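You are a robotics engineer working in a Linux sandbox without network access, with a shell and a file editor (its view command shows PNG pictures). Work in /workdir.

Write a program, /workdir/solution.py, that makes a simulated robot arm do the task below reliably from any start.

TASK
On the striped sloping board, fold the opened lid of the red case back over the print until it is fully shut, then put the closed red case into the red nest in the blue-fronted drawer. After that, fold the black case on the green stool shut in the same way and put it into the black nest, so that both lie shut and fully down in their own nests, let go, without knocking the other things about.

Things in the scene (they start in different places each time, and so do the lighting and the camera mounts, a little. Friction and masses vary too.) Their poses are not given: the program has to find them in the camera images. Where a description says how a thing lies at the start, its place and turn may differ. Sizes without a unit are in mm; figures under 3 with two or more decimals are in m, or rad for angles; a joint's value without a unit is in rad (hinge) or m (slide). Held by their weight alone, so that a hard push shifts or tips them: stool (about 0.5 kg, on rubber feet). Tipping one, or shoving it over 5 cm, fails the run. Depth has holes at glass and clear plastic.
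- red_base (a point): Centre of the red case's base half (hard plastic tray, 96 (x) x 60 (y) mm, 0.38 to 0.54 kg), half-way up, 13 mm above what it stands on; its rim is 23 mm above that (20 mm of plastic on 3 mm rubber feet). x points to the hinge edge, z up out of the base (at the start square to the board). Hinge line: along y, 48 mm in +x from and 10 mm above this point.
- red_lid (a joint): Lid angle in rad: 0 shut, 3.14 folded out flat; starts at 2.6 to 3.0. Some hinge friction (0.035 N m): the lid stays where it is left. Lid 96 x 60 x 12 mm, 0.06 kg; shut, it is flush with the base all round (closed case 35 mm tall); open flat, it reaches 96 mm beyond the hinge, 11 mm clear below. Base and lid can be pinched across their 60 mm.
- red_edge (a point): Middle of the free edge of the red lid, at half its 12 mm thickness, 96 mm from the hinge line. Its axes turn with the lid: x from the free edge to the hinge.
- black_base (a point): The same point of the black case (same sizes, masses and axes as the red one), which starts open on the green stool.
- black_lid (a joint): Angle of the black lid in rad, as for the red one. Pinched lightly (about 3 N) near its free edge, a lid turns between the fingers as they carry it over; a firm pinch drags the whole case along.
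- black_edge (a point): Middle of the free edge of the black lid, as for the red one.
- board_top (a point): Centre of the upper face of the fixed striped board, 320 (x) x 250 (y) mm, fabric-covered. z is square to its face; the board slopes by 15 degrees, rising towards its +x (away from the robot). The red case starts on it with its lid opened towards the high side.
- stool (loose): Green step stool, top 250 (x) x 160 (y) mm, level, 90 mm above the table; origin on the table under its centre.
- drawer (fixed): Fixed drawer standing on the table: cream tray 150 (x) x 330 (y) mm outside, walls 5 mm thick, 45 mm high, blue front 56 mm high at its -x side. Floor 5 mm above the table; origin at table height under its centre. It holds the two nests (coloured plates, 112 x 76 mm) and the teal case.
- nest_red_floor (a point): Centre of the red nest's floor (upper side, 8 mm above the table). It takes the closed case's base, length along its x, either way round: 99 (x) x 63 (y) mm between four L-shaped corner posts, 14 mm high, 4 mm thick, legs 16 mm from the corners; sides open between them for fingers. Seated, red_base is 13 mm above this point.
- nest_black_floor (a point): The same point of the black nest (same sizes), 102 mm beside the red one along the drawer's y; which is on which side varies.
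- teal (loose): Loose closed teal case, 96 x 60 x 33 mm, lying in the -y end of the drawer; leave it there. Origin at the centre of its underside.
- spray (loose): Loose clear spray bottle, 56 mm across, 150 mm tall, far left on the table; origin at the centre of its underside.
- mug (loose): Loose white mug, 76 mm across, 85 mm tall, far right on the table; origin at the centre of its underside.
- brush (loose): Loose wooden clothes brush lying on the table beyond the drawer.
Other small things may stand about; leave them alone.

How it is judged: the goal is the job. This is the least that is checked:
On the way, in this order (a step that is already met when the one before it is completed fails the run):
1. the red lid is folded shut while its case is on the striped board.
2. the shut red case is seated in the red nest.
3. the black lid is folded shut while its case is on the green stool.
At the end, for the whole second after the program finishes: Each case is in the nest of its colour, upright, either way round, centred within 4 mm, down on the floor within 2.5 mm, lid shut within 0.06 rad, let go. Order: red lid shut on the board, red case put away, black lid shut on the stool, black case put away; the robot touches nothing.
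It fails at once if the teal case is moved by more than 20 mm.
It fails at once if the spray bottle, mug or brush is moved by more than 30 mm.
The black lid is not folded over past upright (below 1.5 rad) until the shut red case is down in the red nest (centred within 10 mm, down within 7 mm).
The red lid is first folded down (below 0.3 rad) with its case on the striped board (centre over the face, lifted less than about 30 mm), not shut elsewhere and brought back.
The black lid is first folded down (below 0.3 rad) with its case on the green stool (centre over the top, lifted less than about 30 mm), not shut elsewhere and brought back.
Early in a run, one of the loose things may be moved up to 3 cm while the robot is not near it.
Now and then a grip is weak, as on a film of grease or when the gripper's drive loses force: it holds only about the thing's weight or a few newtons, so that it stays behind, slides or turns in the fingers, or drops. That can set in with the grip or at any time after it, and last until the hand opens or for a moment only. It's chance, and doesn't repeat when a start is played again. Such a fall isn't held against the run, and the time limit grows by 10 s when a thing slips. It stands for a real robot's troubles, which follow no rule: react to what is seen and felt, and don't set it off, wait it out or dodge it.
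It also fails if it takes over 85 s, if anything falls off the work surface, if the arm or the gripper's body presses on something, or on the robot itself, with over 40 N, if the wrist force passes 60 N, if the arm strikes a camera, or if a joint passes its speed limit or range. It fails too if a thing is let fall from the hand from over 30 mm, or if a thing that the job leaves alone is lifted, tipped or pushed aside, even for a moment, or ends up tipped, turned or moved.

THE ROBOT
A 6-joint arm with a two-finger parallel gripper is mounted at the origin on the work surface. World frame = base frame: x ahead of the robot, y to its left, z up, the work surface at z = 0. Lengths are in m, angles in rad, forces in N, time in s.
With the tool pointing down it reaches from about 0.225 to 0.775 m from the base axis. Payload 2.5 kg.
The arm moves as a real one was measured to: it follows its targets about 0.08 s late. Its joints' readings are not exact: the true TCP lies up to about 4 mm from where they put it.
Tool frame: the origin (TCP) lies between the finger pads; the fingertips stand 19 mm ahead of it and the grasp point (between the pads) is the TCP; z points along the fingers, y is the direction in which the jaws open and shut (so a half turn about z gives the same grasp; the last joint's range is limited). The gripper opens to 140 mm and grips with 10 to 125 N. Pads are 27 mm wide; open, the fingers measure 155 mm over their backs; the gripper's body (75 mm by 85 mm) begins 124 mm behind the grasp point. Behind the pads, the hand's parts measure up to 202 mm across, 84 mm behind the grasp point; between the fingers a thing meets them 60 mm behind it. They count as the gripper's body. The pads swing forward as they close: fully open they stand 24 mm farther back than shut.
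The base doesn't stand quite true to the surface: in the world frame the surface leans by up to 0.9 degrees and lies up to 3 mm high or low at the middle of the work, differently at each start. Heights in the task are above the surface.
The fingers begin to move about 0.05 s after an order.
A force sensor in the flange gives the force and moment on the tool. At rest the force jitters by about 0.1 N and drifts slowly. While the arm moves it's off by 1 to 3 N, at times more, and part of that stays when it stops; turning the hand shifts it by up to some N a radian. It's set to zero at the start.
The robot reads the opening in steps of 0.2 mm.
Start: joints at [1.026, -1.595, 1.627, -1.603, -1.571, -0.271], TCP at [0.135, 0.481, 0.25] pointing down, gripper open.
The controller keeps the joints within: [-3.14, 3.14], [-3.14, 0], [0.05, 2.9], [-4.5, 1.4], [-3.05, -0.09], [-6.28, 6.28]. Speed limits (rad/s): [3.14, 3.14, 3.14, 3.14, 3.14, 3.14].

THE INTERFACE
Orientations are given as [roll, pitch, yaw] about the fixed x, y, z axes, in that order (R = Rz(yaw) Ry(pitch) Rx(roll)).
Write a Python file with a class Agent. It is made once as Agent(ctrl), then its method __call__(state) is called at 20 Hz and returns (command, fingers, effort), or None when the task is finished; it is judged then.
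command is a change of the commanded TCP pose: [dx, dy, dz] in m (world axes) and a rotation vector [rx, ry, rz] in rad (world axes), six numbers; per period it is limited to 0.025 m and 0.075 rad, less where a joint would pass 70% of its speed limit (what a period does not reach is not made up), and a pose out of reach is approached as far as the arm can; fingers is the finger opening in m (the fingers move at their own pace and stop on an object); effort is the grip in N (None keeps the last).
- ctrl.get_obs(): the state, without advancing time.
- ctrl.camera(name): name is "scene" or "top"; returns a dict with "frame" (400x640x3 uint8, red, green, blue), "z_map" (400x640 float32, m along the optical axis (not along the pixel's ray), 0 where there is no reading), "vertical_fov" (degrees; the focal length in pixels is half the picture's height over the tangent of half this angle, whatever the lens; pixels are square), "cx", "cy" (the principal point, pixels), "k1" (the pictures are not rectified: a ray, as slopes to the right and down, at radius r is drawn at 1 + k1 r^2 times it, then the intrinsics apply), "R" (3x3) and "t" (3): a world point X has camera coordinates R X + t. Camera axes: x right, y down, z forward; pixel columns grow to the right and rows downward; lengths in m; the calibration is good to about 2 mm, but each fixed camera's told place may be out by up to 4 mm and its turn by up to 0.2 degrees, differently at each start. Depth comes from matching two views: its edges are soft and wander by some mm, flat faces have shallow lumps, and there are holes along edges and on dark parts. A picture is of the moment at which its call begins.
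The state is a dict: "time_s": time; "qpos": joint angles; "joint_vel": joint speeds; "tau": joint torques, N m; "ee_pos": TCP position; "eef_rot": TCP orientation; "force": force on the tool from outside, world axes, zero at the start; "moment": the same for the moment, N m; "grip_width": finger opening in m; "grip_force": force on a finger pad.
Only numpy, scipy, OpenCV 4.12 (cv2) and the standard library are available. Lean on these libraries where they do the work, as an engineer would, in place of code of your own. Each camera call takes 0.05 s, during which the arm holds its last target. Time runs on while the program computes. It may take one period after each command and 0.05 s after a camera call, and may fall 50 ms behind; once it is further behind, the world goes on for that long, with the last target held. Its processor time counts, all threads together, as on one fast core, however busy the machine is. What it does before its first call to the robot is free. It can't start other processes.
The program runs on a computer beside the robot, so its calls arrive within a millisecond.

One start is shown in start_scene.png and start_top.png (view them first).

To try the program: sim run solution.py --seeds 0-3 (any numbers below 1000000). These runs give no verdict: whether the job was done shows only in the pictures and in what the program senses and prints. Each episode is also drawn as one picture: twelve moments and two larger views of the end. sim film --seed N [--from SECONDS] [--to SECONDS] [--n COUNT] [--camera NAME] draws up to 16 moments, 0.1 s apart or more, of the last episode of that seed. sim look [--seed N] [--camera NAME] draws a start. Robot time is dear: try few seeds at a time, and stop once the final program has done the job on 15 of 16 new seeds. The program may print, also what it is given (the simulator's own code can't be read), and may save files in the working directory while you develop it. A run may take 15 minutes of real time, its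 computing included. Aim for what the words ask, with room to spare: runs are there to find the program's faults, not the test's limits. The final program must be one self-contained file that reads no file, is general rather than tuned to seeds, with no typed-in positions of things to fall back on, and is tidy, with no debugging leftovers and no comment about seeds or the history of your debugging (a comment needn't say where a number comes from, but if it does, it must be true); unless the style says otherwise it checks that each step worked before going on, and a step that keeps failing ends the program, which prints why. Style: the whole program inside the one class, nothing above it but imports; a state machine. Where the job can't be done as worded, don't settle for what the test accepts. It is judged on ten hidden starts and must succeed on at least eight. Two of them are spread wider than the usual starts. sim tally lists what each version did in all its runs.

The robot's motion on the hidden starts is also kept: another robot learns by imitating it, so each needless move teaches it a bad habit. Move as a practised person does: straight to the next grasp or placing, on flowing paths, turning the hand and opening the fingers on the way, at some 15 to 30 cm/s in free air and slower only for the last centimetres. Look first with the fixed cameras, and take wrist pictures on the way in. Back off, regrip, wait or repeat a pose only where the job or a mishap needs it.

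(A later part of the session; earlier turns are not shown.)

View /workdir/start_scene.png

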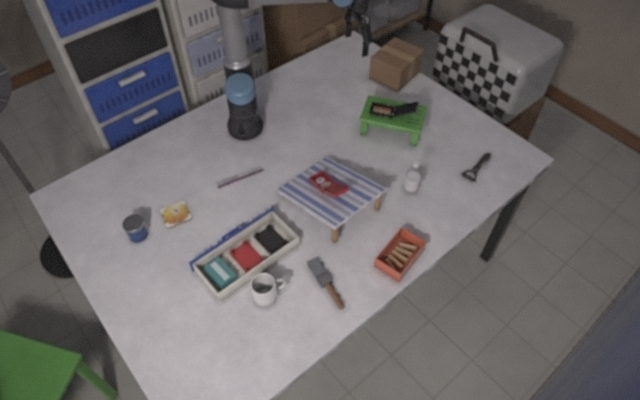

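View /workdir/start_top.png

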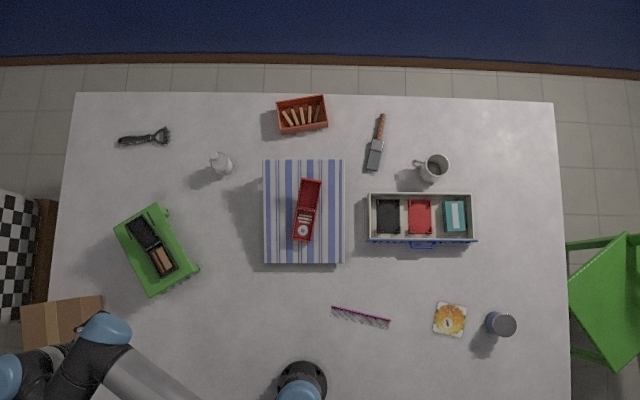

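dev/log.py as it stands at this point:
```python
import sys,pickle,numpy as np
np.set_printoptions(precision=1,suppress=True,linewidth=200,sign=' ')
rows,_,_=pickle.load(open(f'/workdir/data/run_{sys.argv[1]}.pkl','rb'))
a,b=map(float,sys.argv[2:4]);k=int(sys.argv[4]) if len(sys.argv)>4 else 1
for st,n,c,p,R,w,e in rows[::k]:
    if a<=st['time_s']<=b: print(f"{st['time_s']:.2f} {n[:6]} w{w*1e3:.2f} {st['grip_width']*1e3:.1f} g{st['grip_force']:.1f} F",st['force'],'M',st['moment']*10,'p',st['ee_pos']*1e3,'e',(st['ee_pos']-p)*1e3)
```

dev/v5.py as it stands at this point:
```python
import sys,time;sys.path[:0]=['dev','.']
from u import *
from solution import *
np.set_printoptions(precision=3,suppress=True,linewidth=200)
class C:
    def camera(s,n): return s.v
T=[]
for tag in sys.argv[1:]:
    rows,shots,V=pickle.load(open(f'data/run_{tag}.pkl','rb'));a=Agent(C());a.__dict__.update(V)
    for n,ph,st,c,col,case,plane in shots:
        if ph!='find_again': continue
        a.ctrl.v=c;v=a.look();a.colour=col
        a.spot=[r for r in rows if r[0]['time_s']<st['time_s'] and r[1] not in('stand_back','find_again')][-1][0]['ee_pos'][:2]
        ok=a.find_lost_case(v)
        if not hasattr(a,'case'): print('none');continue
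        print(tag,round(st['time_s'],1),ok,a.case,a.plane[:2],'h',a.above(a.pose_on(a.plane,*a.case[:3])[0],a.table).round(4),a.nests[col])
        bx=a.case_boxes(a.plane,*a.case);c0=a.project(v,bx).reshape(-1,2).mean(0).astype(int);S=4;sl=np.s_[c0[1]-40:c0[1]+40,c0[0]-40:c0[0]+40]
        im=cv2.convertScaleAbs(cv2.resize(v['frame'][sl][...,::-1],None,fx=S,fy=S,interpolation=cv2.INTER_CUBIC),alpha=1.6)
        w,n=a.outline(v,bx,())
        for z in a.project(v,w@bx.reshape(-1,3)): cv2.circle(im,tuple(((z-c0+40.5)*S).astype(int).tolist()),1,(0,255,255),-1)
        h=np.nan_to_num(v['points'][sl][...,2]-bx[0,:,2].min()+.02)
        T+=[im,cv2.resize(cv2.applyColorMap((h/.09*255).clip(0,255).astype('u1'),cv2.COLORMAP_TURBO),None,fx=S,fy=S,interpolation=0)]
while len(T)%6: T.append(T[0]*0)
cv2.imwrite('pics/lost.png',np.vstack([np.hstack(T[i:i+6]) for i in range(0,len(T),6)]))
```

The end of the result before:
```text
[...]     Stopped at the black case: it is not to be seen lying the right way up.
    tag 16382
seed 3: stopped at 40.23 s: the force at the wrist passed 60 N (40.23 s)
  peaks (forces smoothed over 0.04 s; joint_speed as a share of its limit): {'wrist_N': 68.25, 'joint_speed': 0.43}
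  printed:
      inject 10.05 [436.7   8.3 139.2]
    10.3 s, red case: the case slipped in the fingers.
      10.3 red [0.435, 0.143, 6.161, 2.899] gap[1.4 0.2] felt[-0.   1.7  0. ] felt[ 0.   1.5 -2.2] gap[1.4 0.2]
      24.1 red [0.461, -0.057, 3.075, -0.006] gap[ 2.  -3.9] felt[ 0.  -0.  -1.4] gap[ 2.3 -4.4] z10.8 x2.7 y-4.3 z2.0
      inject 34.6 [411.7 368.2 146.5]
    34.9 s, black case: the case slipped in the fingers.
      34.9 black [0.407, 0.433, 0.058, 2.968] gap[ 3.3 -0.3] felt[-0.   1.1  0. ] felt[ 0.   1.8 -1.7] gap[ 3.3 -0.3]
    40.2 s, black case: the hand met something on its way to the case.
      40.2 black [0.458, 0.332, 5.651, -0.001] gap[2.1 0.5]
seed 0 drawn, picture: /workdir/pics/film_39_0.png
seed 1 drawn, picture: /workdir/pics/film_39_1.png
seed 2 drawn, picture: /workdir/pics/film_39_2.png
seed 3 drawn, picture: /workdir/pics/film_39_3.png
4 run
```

```bash
cd /workdir; sim tally | tail -3;  python3 dev/v5.py 88785 79034 16382; sim film --seed 3 --from 34.5 --to 40.2 --n 9
```

View /workdir/pics/lost.png

View /workdir/pics/film_39_0.png

View /workdir/pics/film_39_3.png

View /workdir/pics/film_39_2.png

```text
version 8, dev/x.py: 8 runs, on seeds 3-10; peak wrist force 30 N, highest fall 3 mm, largest shift of a thing to be left alone 0 mm
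version 9, dev/x.py: 4 runs, on seeds 0-3; peak wrist force 68 N, highest fall 55 mm, largest shift of a thing to be left alone 0 mm
The program as it stands hasn't run.
88785 30.4 False [ 0.562 -0.261  1.871 -0.001] [-0.45  0.  ] h 0.0443 [ 0.592 -0.333 -0.028]
88785 30.6 False [ 0.561 -0.262  1.899 -0.001] [-0.593 -0.027] h 0.0429 [ 0.592 -0.333 -0.028]
88785 30.7 False [ 0.551 -0.264  2.357  0.003] [-0.411  0.134] h 0.0489 [ 0.592 -0.333 -0.028]
88785 30.8 False [ 0.563 -0.249  1.954  0.001] [-0.107  0.213] h 0.0538 [ 0.592 -0.333 -0.028]
88785 30.8 False [ 2.266 -0.659  1.555  0.   ] [0.784 0.157] h 0.0644 [ 0.592 -0.333 -0.028]
picture: /workdir/pics/part_2_3.png
Traceback (most recent call last):
  File "/workdir/dev/v5.py", line 18, in <module>
    im=cv2.convertScaleAbs(cv2.resize(v['frame'][sl][...,::-1],None,fx=S,fy=S,interpolation=cv2.INTER_CUBIC),alpha=1.6)
                           ~~~~~~~~~~^^^^^^^^^^^^^^^^^^^^^^^^^^^^^^^^^^^^^^^^^^^^^^^^^^^^^^^^^^^^^^^^^^^^^^^
cv2.error: OpenCV(4.12.0) /io/opencv/modules/imgproc/src/resize.cpp:4208: error: (-215:Assertion failed) !ssize.empty() in function 'resize'
```

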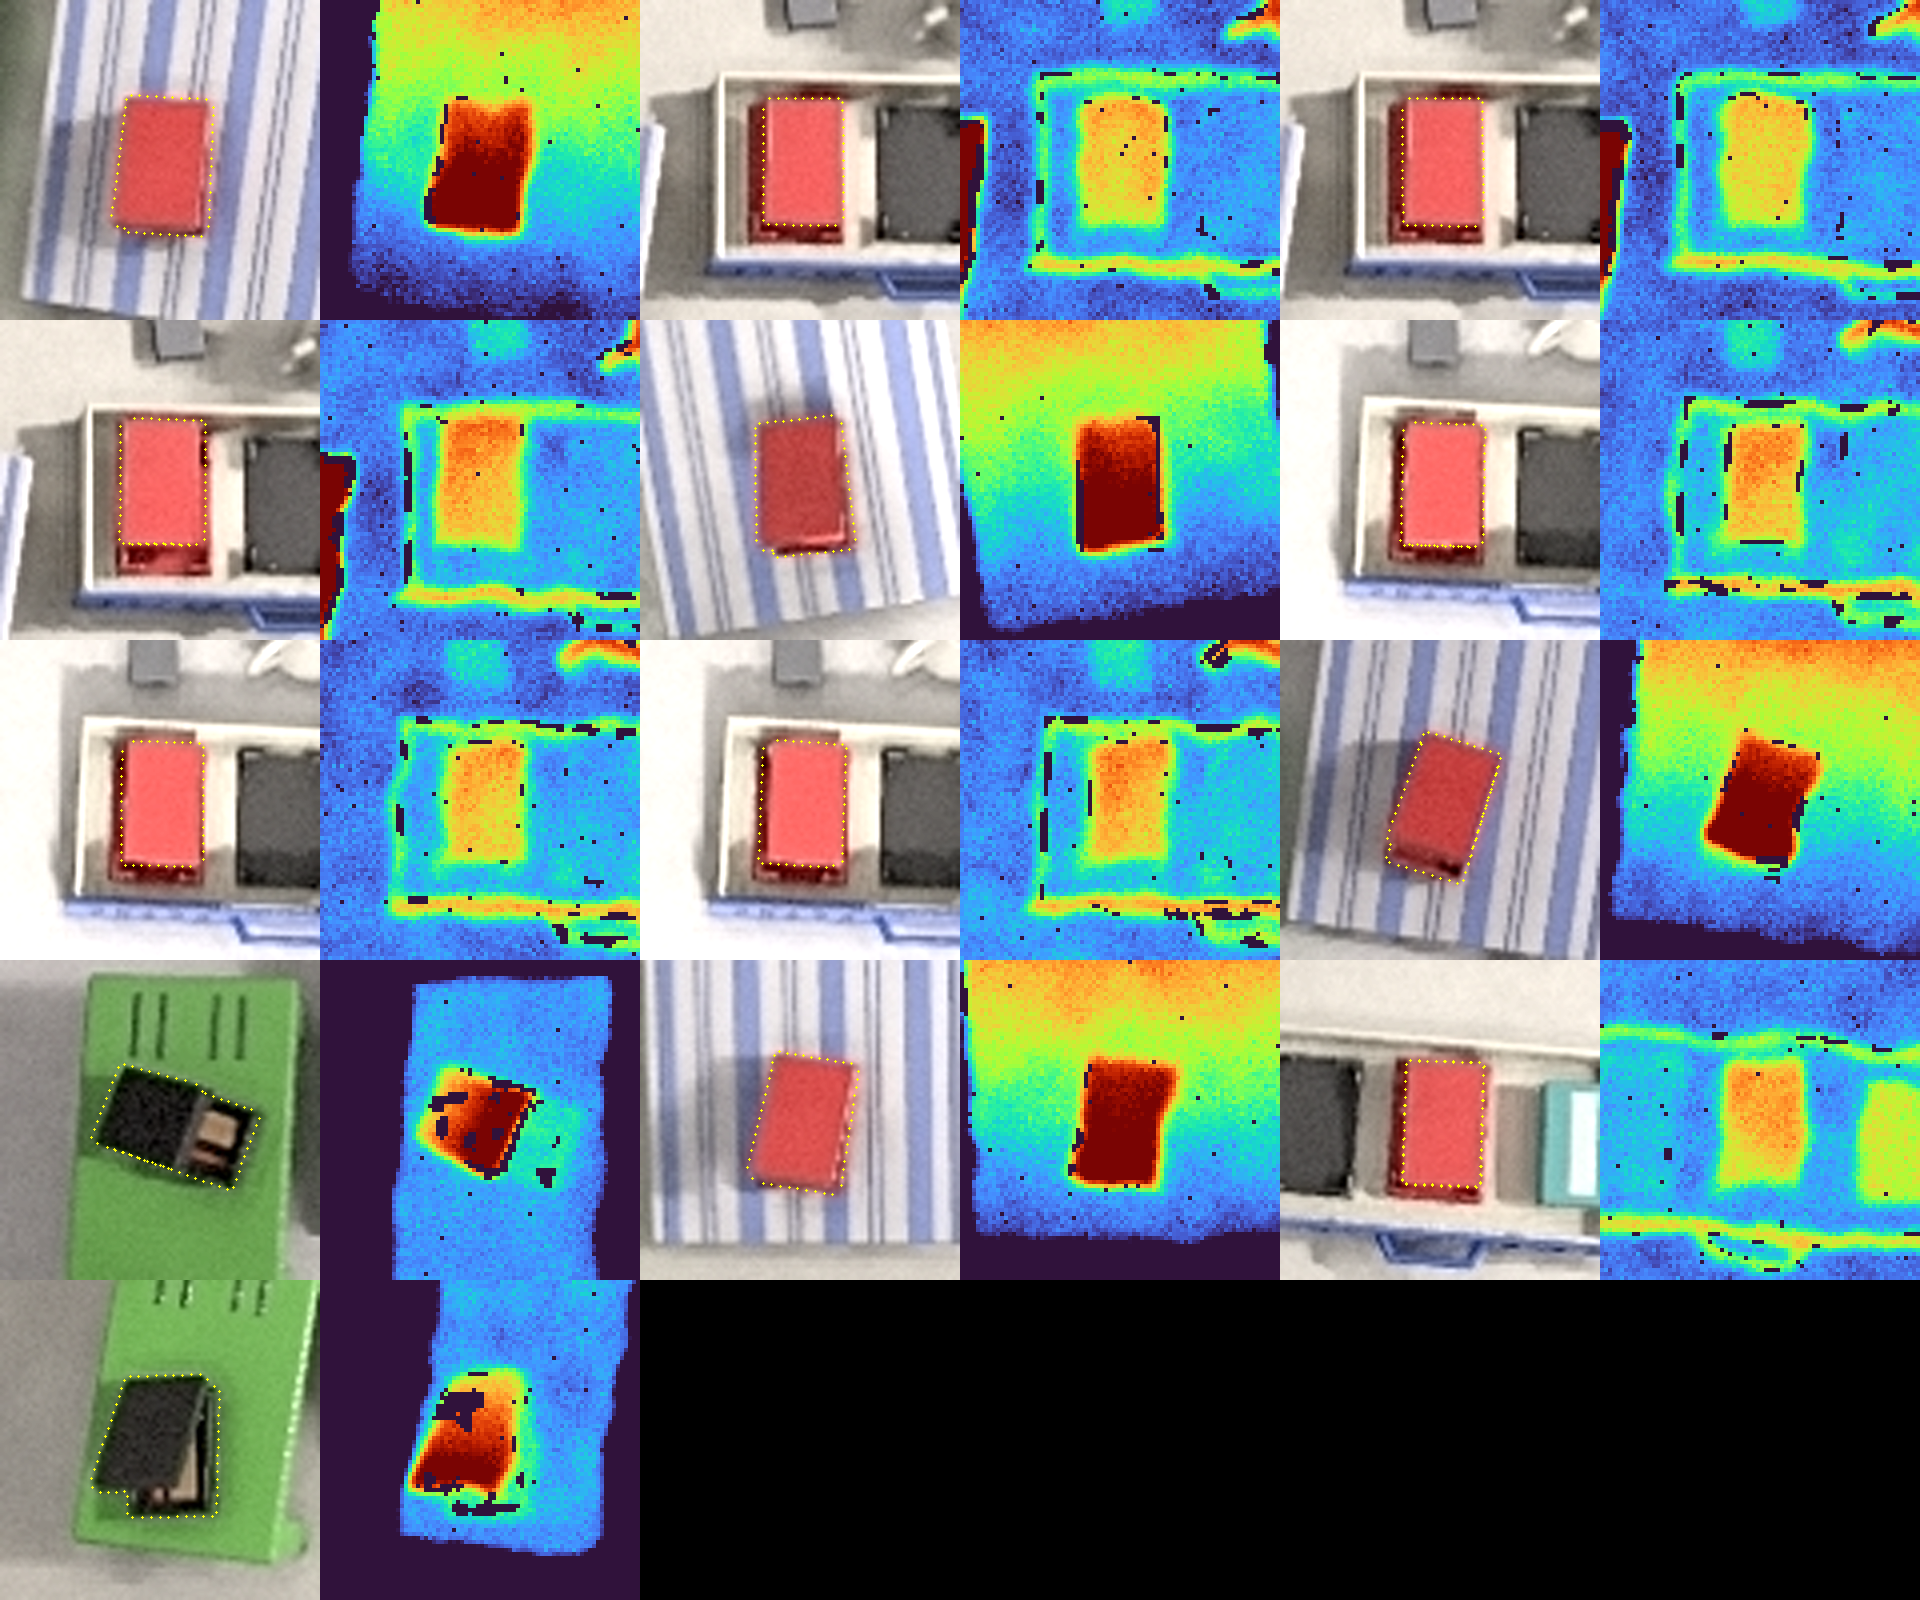

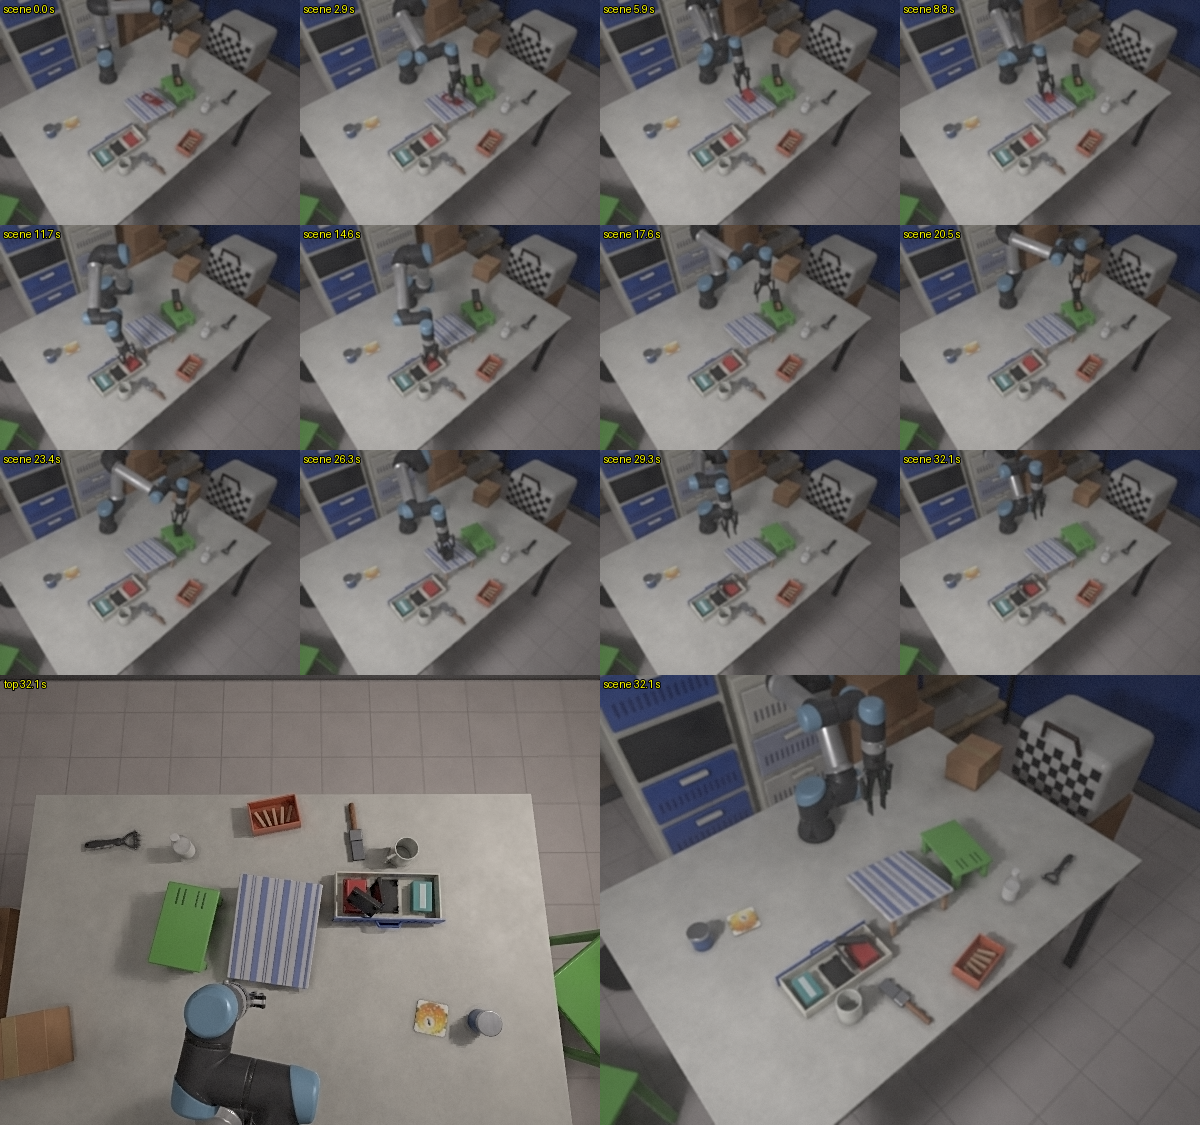

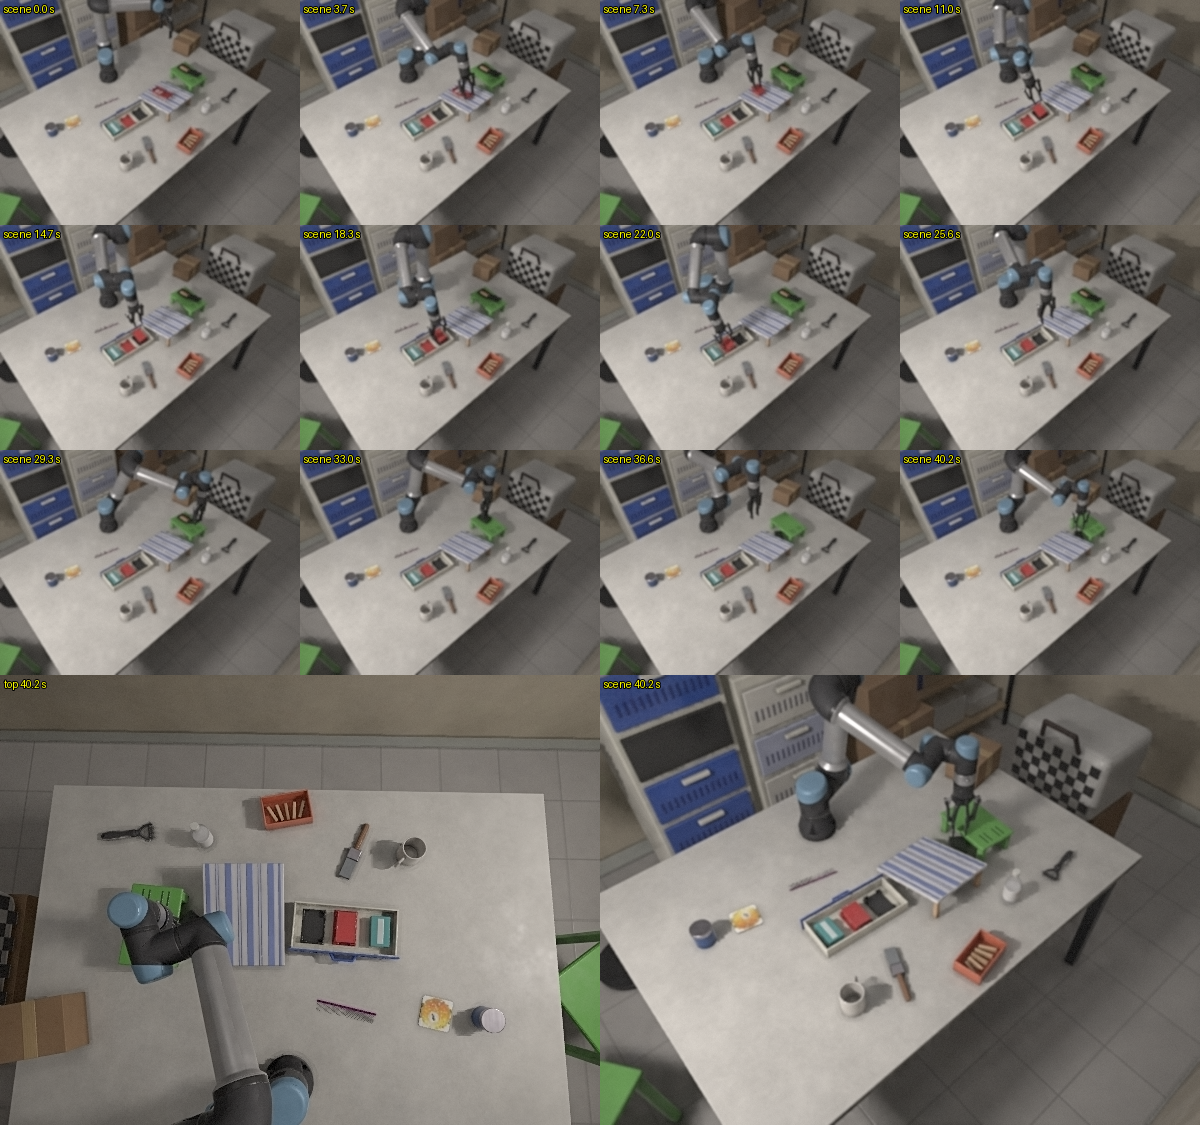

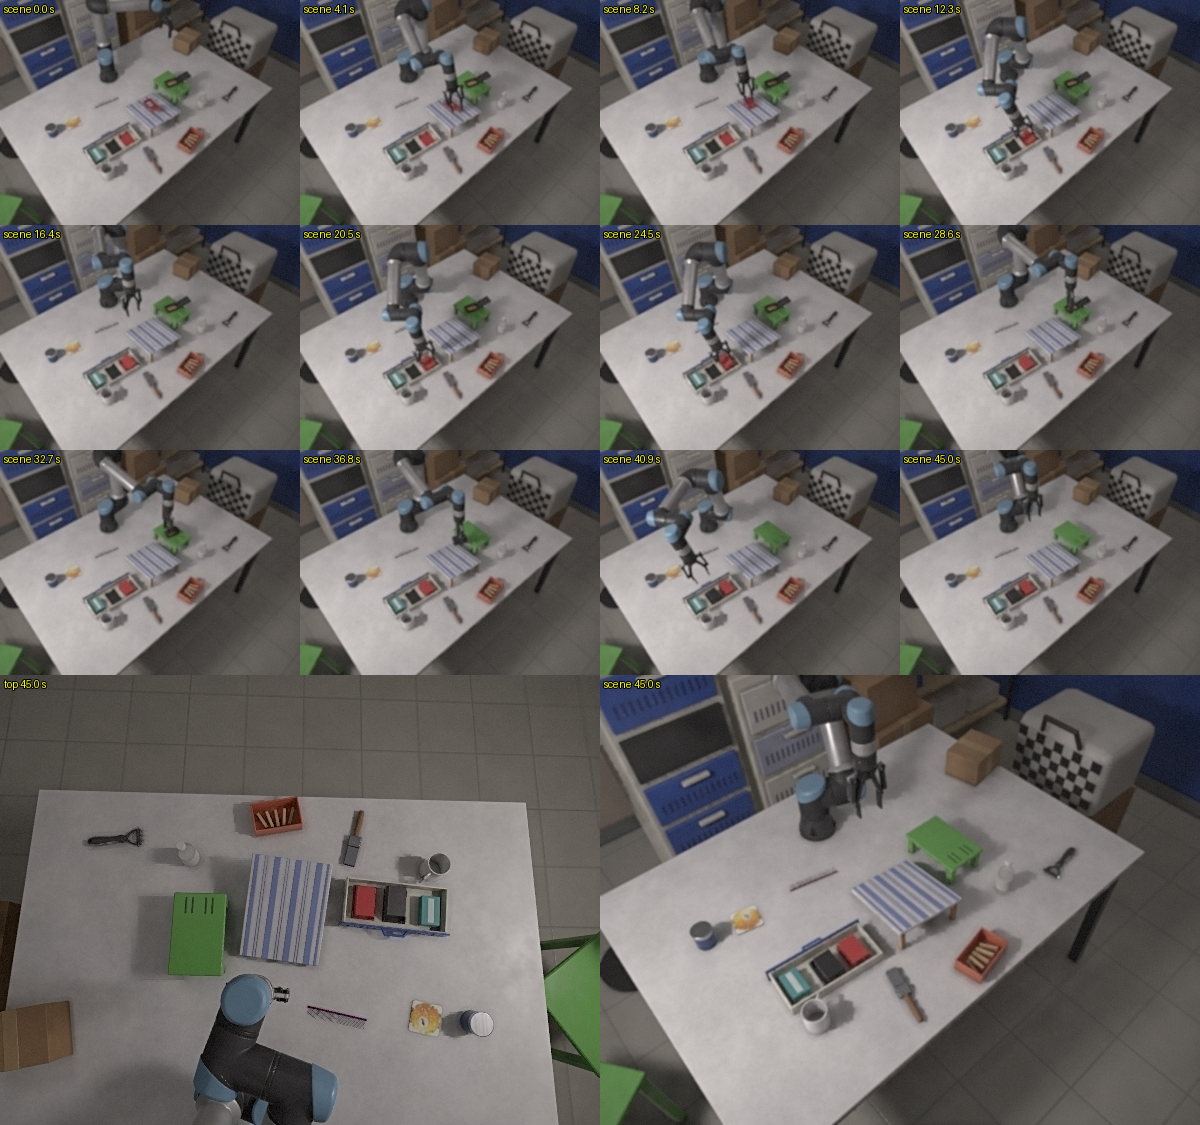

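```bash
cd /workdir; python3 - <<'E'
s=open('dev/v5.py').read()
s=s.replace("        ok=a.find_lost_case(v)\n","""        def mf(*x):
            m=Agent.misfit(a,*x);M.append(m);return m
        M=[];a.misfit=mf;ok=a.find_lost_case(v);print(np.min(M+[9]).round(4),end=' ')
        if not hasattr(a,'case') or abs(a.case[0])>1 or (st['time_s']-getattr(a,'lt',0))<1: print('skip');continue
        a.lt=st['time_s']
""")
open('dev/v5.py','w').write(s)
E
python3 dev/v5.py 88785 79034 16382; python3 dev/log.py 16382 19.3 22.6 2
```

View /workdir/pics/lost.png

```text
0.0138 88785 30.4 False [ 0.562 -0.261  1.871 -0.001] [-0.45  0.  ] h 0.0443 [ 0.592 -0.333 -0.028]
0.014 skip
0.0176 skip
0.0162 skip
0.0227 skip
0.0013 79034 11.8 True [ 0.419  0.139  6.052 -0.007] [0.248 0.042] h 0.0539 [ 0.607 -0.165 -0.068]
0.001 79034 44.6 True [ 0.614 -0.267  3.08   0.001] [0.082 0.008] h 0.0144 [ 0.601 -0.267 -0.068]
0.0011 16382 15.3 True [ 0.591 -0.256  3.048 -0.001] [0.074 0.121] h 0.0166 [ 0.58  -0.264 -0.096]
0.0064 16382 43.2 False [ 0.597 -0.347  2.342 -0.001] [ 0.034 -0.044] h 0.02 [ 0.57  -0.366 -0.096]
0.007 skip
0.0079 skip
0.0058 skip
9 skip
19.35 press_ w40.00 40.0 g0.0 F [-1.3  2.4  0.4] M [-2.4  1.5  0.2] p [ 582.3 -263.8   69.4] e [-0.1 -0.2  1.4]
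19.45 press_ w40.00 40.0 g0.1 F [-1.   2.8  0.4] M [-2.3  2.   0.3] p [ 582.4 -263.7   68.2] e [-0.1 -0.2  1.4]
19.55 press_ w40.00 40.0 g3.1 F [-3.8  3.7  6.6] M [ 5.4  8.1  2.1] p [ 582.5 -263.5   67.2] e [ 0.2  0.3 -2. ]
19.65 press_ w40.00 40.0 g0.0 F [-1.3  2.6  0.3] M [-2.5  1.5  0.3] p [ 582.3 -263.7   68.2] e [ 0.   0.1 -1. ]
19.75 grip_c w78.00 40.0 g0.0 F [-1.4  2.3  0.2] M [-2.6  1.5  0.3] p [ 582.4 -263.8   69.2] e [ 0.1 -0.   0. ]
19.85 grip_c w78.00 62.3 g0.0 F [-1.4  2.2  0.1] M [-2.5  1.6  0.2] p [ 582.3 -263.8   69.2] e [ 0. -0.  0.]
19.95 grip_c w78.00 78.0 g0.0 F [-1.   2.4  0.2] M [-2.5  1.5  0.2] p [ 582.3 -263.8   69.1] e [-0.1 -0.2  1.7]
20.05 grip_c w78.00 78.0 g0.0 F [-1.5  2.1  0.1] M [-2.7  1.5  0.3] p [ 582.4 -263.6   67.8] e [-0.1 -0.3  2.2]
20.15 grip_c w78.00 78.0 g0.0 F [-1.4  2.2 -0.2] M [-2.5  1.5  0.3] p [ 582.5 -263.4   65.9] e [-0.2 -0.3  2.1]
20.25 grip_c w78.00 78.0 g0.0 F [-1.2  2.6  0.1] M [-2.5  1.5  0.2] p [ 582.7 -263.2   64.2] e [-0.2 -0.3  2.1]
20.35 grip_c w78.00 78.0 g0.0 F [-1.4  2.   0.1] M [-2.5  1.4  0.2] p [ 582.8 -263.    62.4] e [-0.2 -0.3  2.1]
20.45 grip_c w78.00 78.0 g0.0 F [-1.3  2.3  0.4] M [-2.5  1.4  0.2] p [ 582.9 -262.8   60.6] e [-0.2 -0.3  2.1]
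20.55 grip_c w78.00 78.0 g0.0 F [-1.1  2.2 -0. ] M [-2.5  1.4  0.1] p [ 583.1 -262.5   58.8] e [-0.2 -0.3  2.1]
20.65 grip_c w78.00 78.0 g0.0 F [-1.3  2.8  0.3] M [-2.5  1.5  0.3] p [ 583.2 -262.3   57. ] e [-0.2 -0.3  2.1]
20.75 grip_c w78.00 78.0 g0.0 F [-1.5  2.7  0.4] M [-2.5  1.6  0.2] p [ 583.3 -262.1   55.2] e [-0.2 -0.3  2.1]
20.85 grip_c w78.00 78.0 g0.0 F [-1.5  2.2  0.3] M [-2.4  1.5  0.2] p [ 583.5 -261.9   53.5] e [-0.2 -0.3  2.1]
20.95 grip_c w78.00 78.0 g0.0 F [-1.2  2.4  0.4] M [-2.5  1.3  0.2] p [ 583.6 -261.7   51.7] e [-0.2 -0.3  2.1]
21.05 grip_c w78.00 78.0 g0.0 F [-1.3  3.4  0.5] M [-2.6  1.4  0.3] p [ 583.7 -261.5   49.9] e [-0.2 -0.3  2.1]
21.15 grip_c w78.00 78.0 g0.0 F [-1.6  2.5  0.3] M [-2.5  1.5  0.3] p [ 583.9 -261.3   48.1] e [-0.2 -0.3  2.1]
21.25 grip_c w78.00 78.0 g0.0 F [-1.8  2.8  0.3] M [-2.5  1.4  0.3] p [ 584.  -261.    46.3] e [-0.2 -0.3  2.1]
21.35 grip_c w78.00 78.0 g0.0 F [-1.3  2.7  0.4] M [-2.6  1.5  0.2] p [ 584.1 -260.8   44.5] e [-0.2 -0.3  2.1]
21.45 grip_c w78.00 78.0 g0.0 F [-1.6  2.3  0.3] M [-2.5  1.5  0.2] p [ 584.3 -260.6   42.8] e [-0.2 -0.3  2.1]
21.55 grip_c w78.00 78.0 g0.0 F [-1.1  2.5  0.4] M [-2.5  1.5  0.2] p [ 584.4 -260.4   41. ] e [-0.2 -0.3  2.1]
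21.65 grip_c w78.00 78.0 g0.0 F [-1.6  2.1  0.7] M [-2.4  1.5  0.1] p [ 584.5 -260.2   39.2] e [-0.2 -0.3  2.1]
21.75 grip_c w45.00 78.0 g0.0 F [-1.7  2.3  0.7] M [-2.4  1.4  0.3] p [ 584.7 -259.9   37.4] e [-0.1 -0.1  1.2]
21.85 grip_c w45.00 68.1 g0.0 F [-1.1  1.9  0.2] M [-2.4  1.4  0.2] p [ 584.7 -259.8   36.2] e [-0.1  0.   0. ]
21.95 carry w45.00 61.0 g21.6 F [-3.1  5.6  5.2] M [ 13.4   7.1   6.1] p [ 584.8 -259.3   36.5] e [ 0.3  0.8 -2.4]
22.05 carry w45.00 60.7 g22.8 F [ 0.9  4.3 -7.1] M [ 3.8 -2.2  1.1] p [ 584.4 -259.3   37.9] e [ 0.4  1.8 -9.1]
22.15 carry w45.00 60.7 g22.8 F [-1.8  3.2 -4.4] M [-3.3  2.4  0.6] p [ 583.6 -260.3   44.6] e [  0.6   2.5 -15.9]
22.30 carry w45.00 60.7 g22.8 F [ 0.4  4.6 -6.8] M [-1.9  1.5  0.4] p [ 582.9 -261.7   57.7] e [  0.9   2.5 -19.4]
22.40 carry w45.00 60.7 g22.9 F [-2.8 -0.3  0.4] M [-7.3  5.   0.1] p [ 582.2 -263.3   72.4] e [ 0.4  0.5  2.3]
22.50 carry w45.00 60.7 g22.8 F [-2.2  1.5 -3.3] M [-7.3  5.3  0.1] p [ 581.8 -264.7   72.2] e [-0.1 -1.  12.8]
22.60 carry w45.00 60.7 g22.8 F [-1.5  1.  -5.2] M [-7.   5.6  0.4] p [ 581.5 -263.7   61.2] e [-0.5 -0.2  9.3]
```

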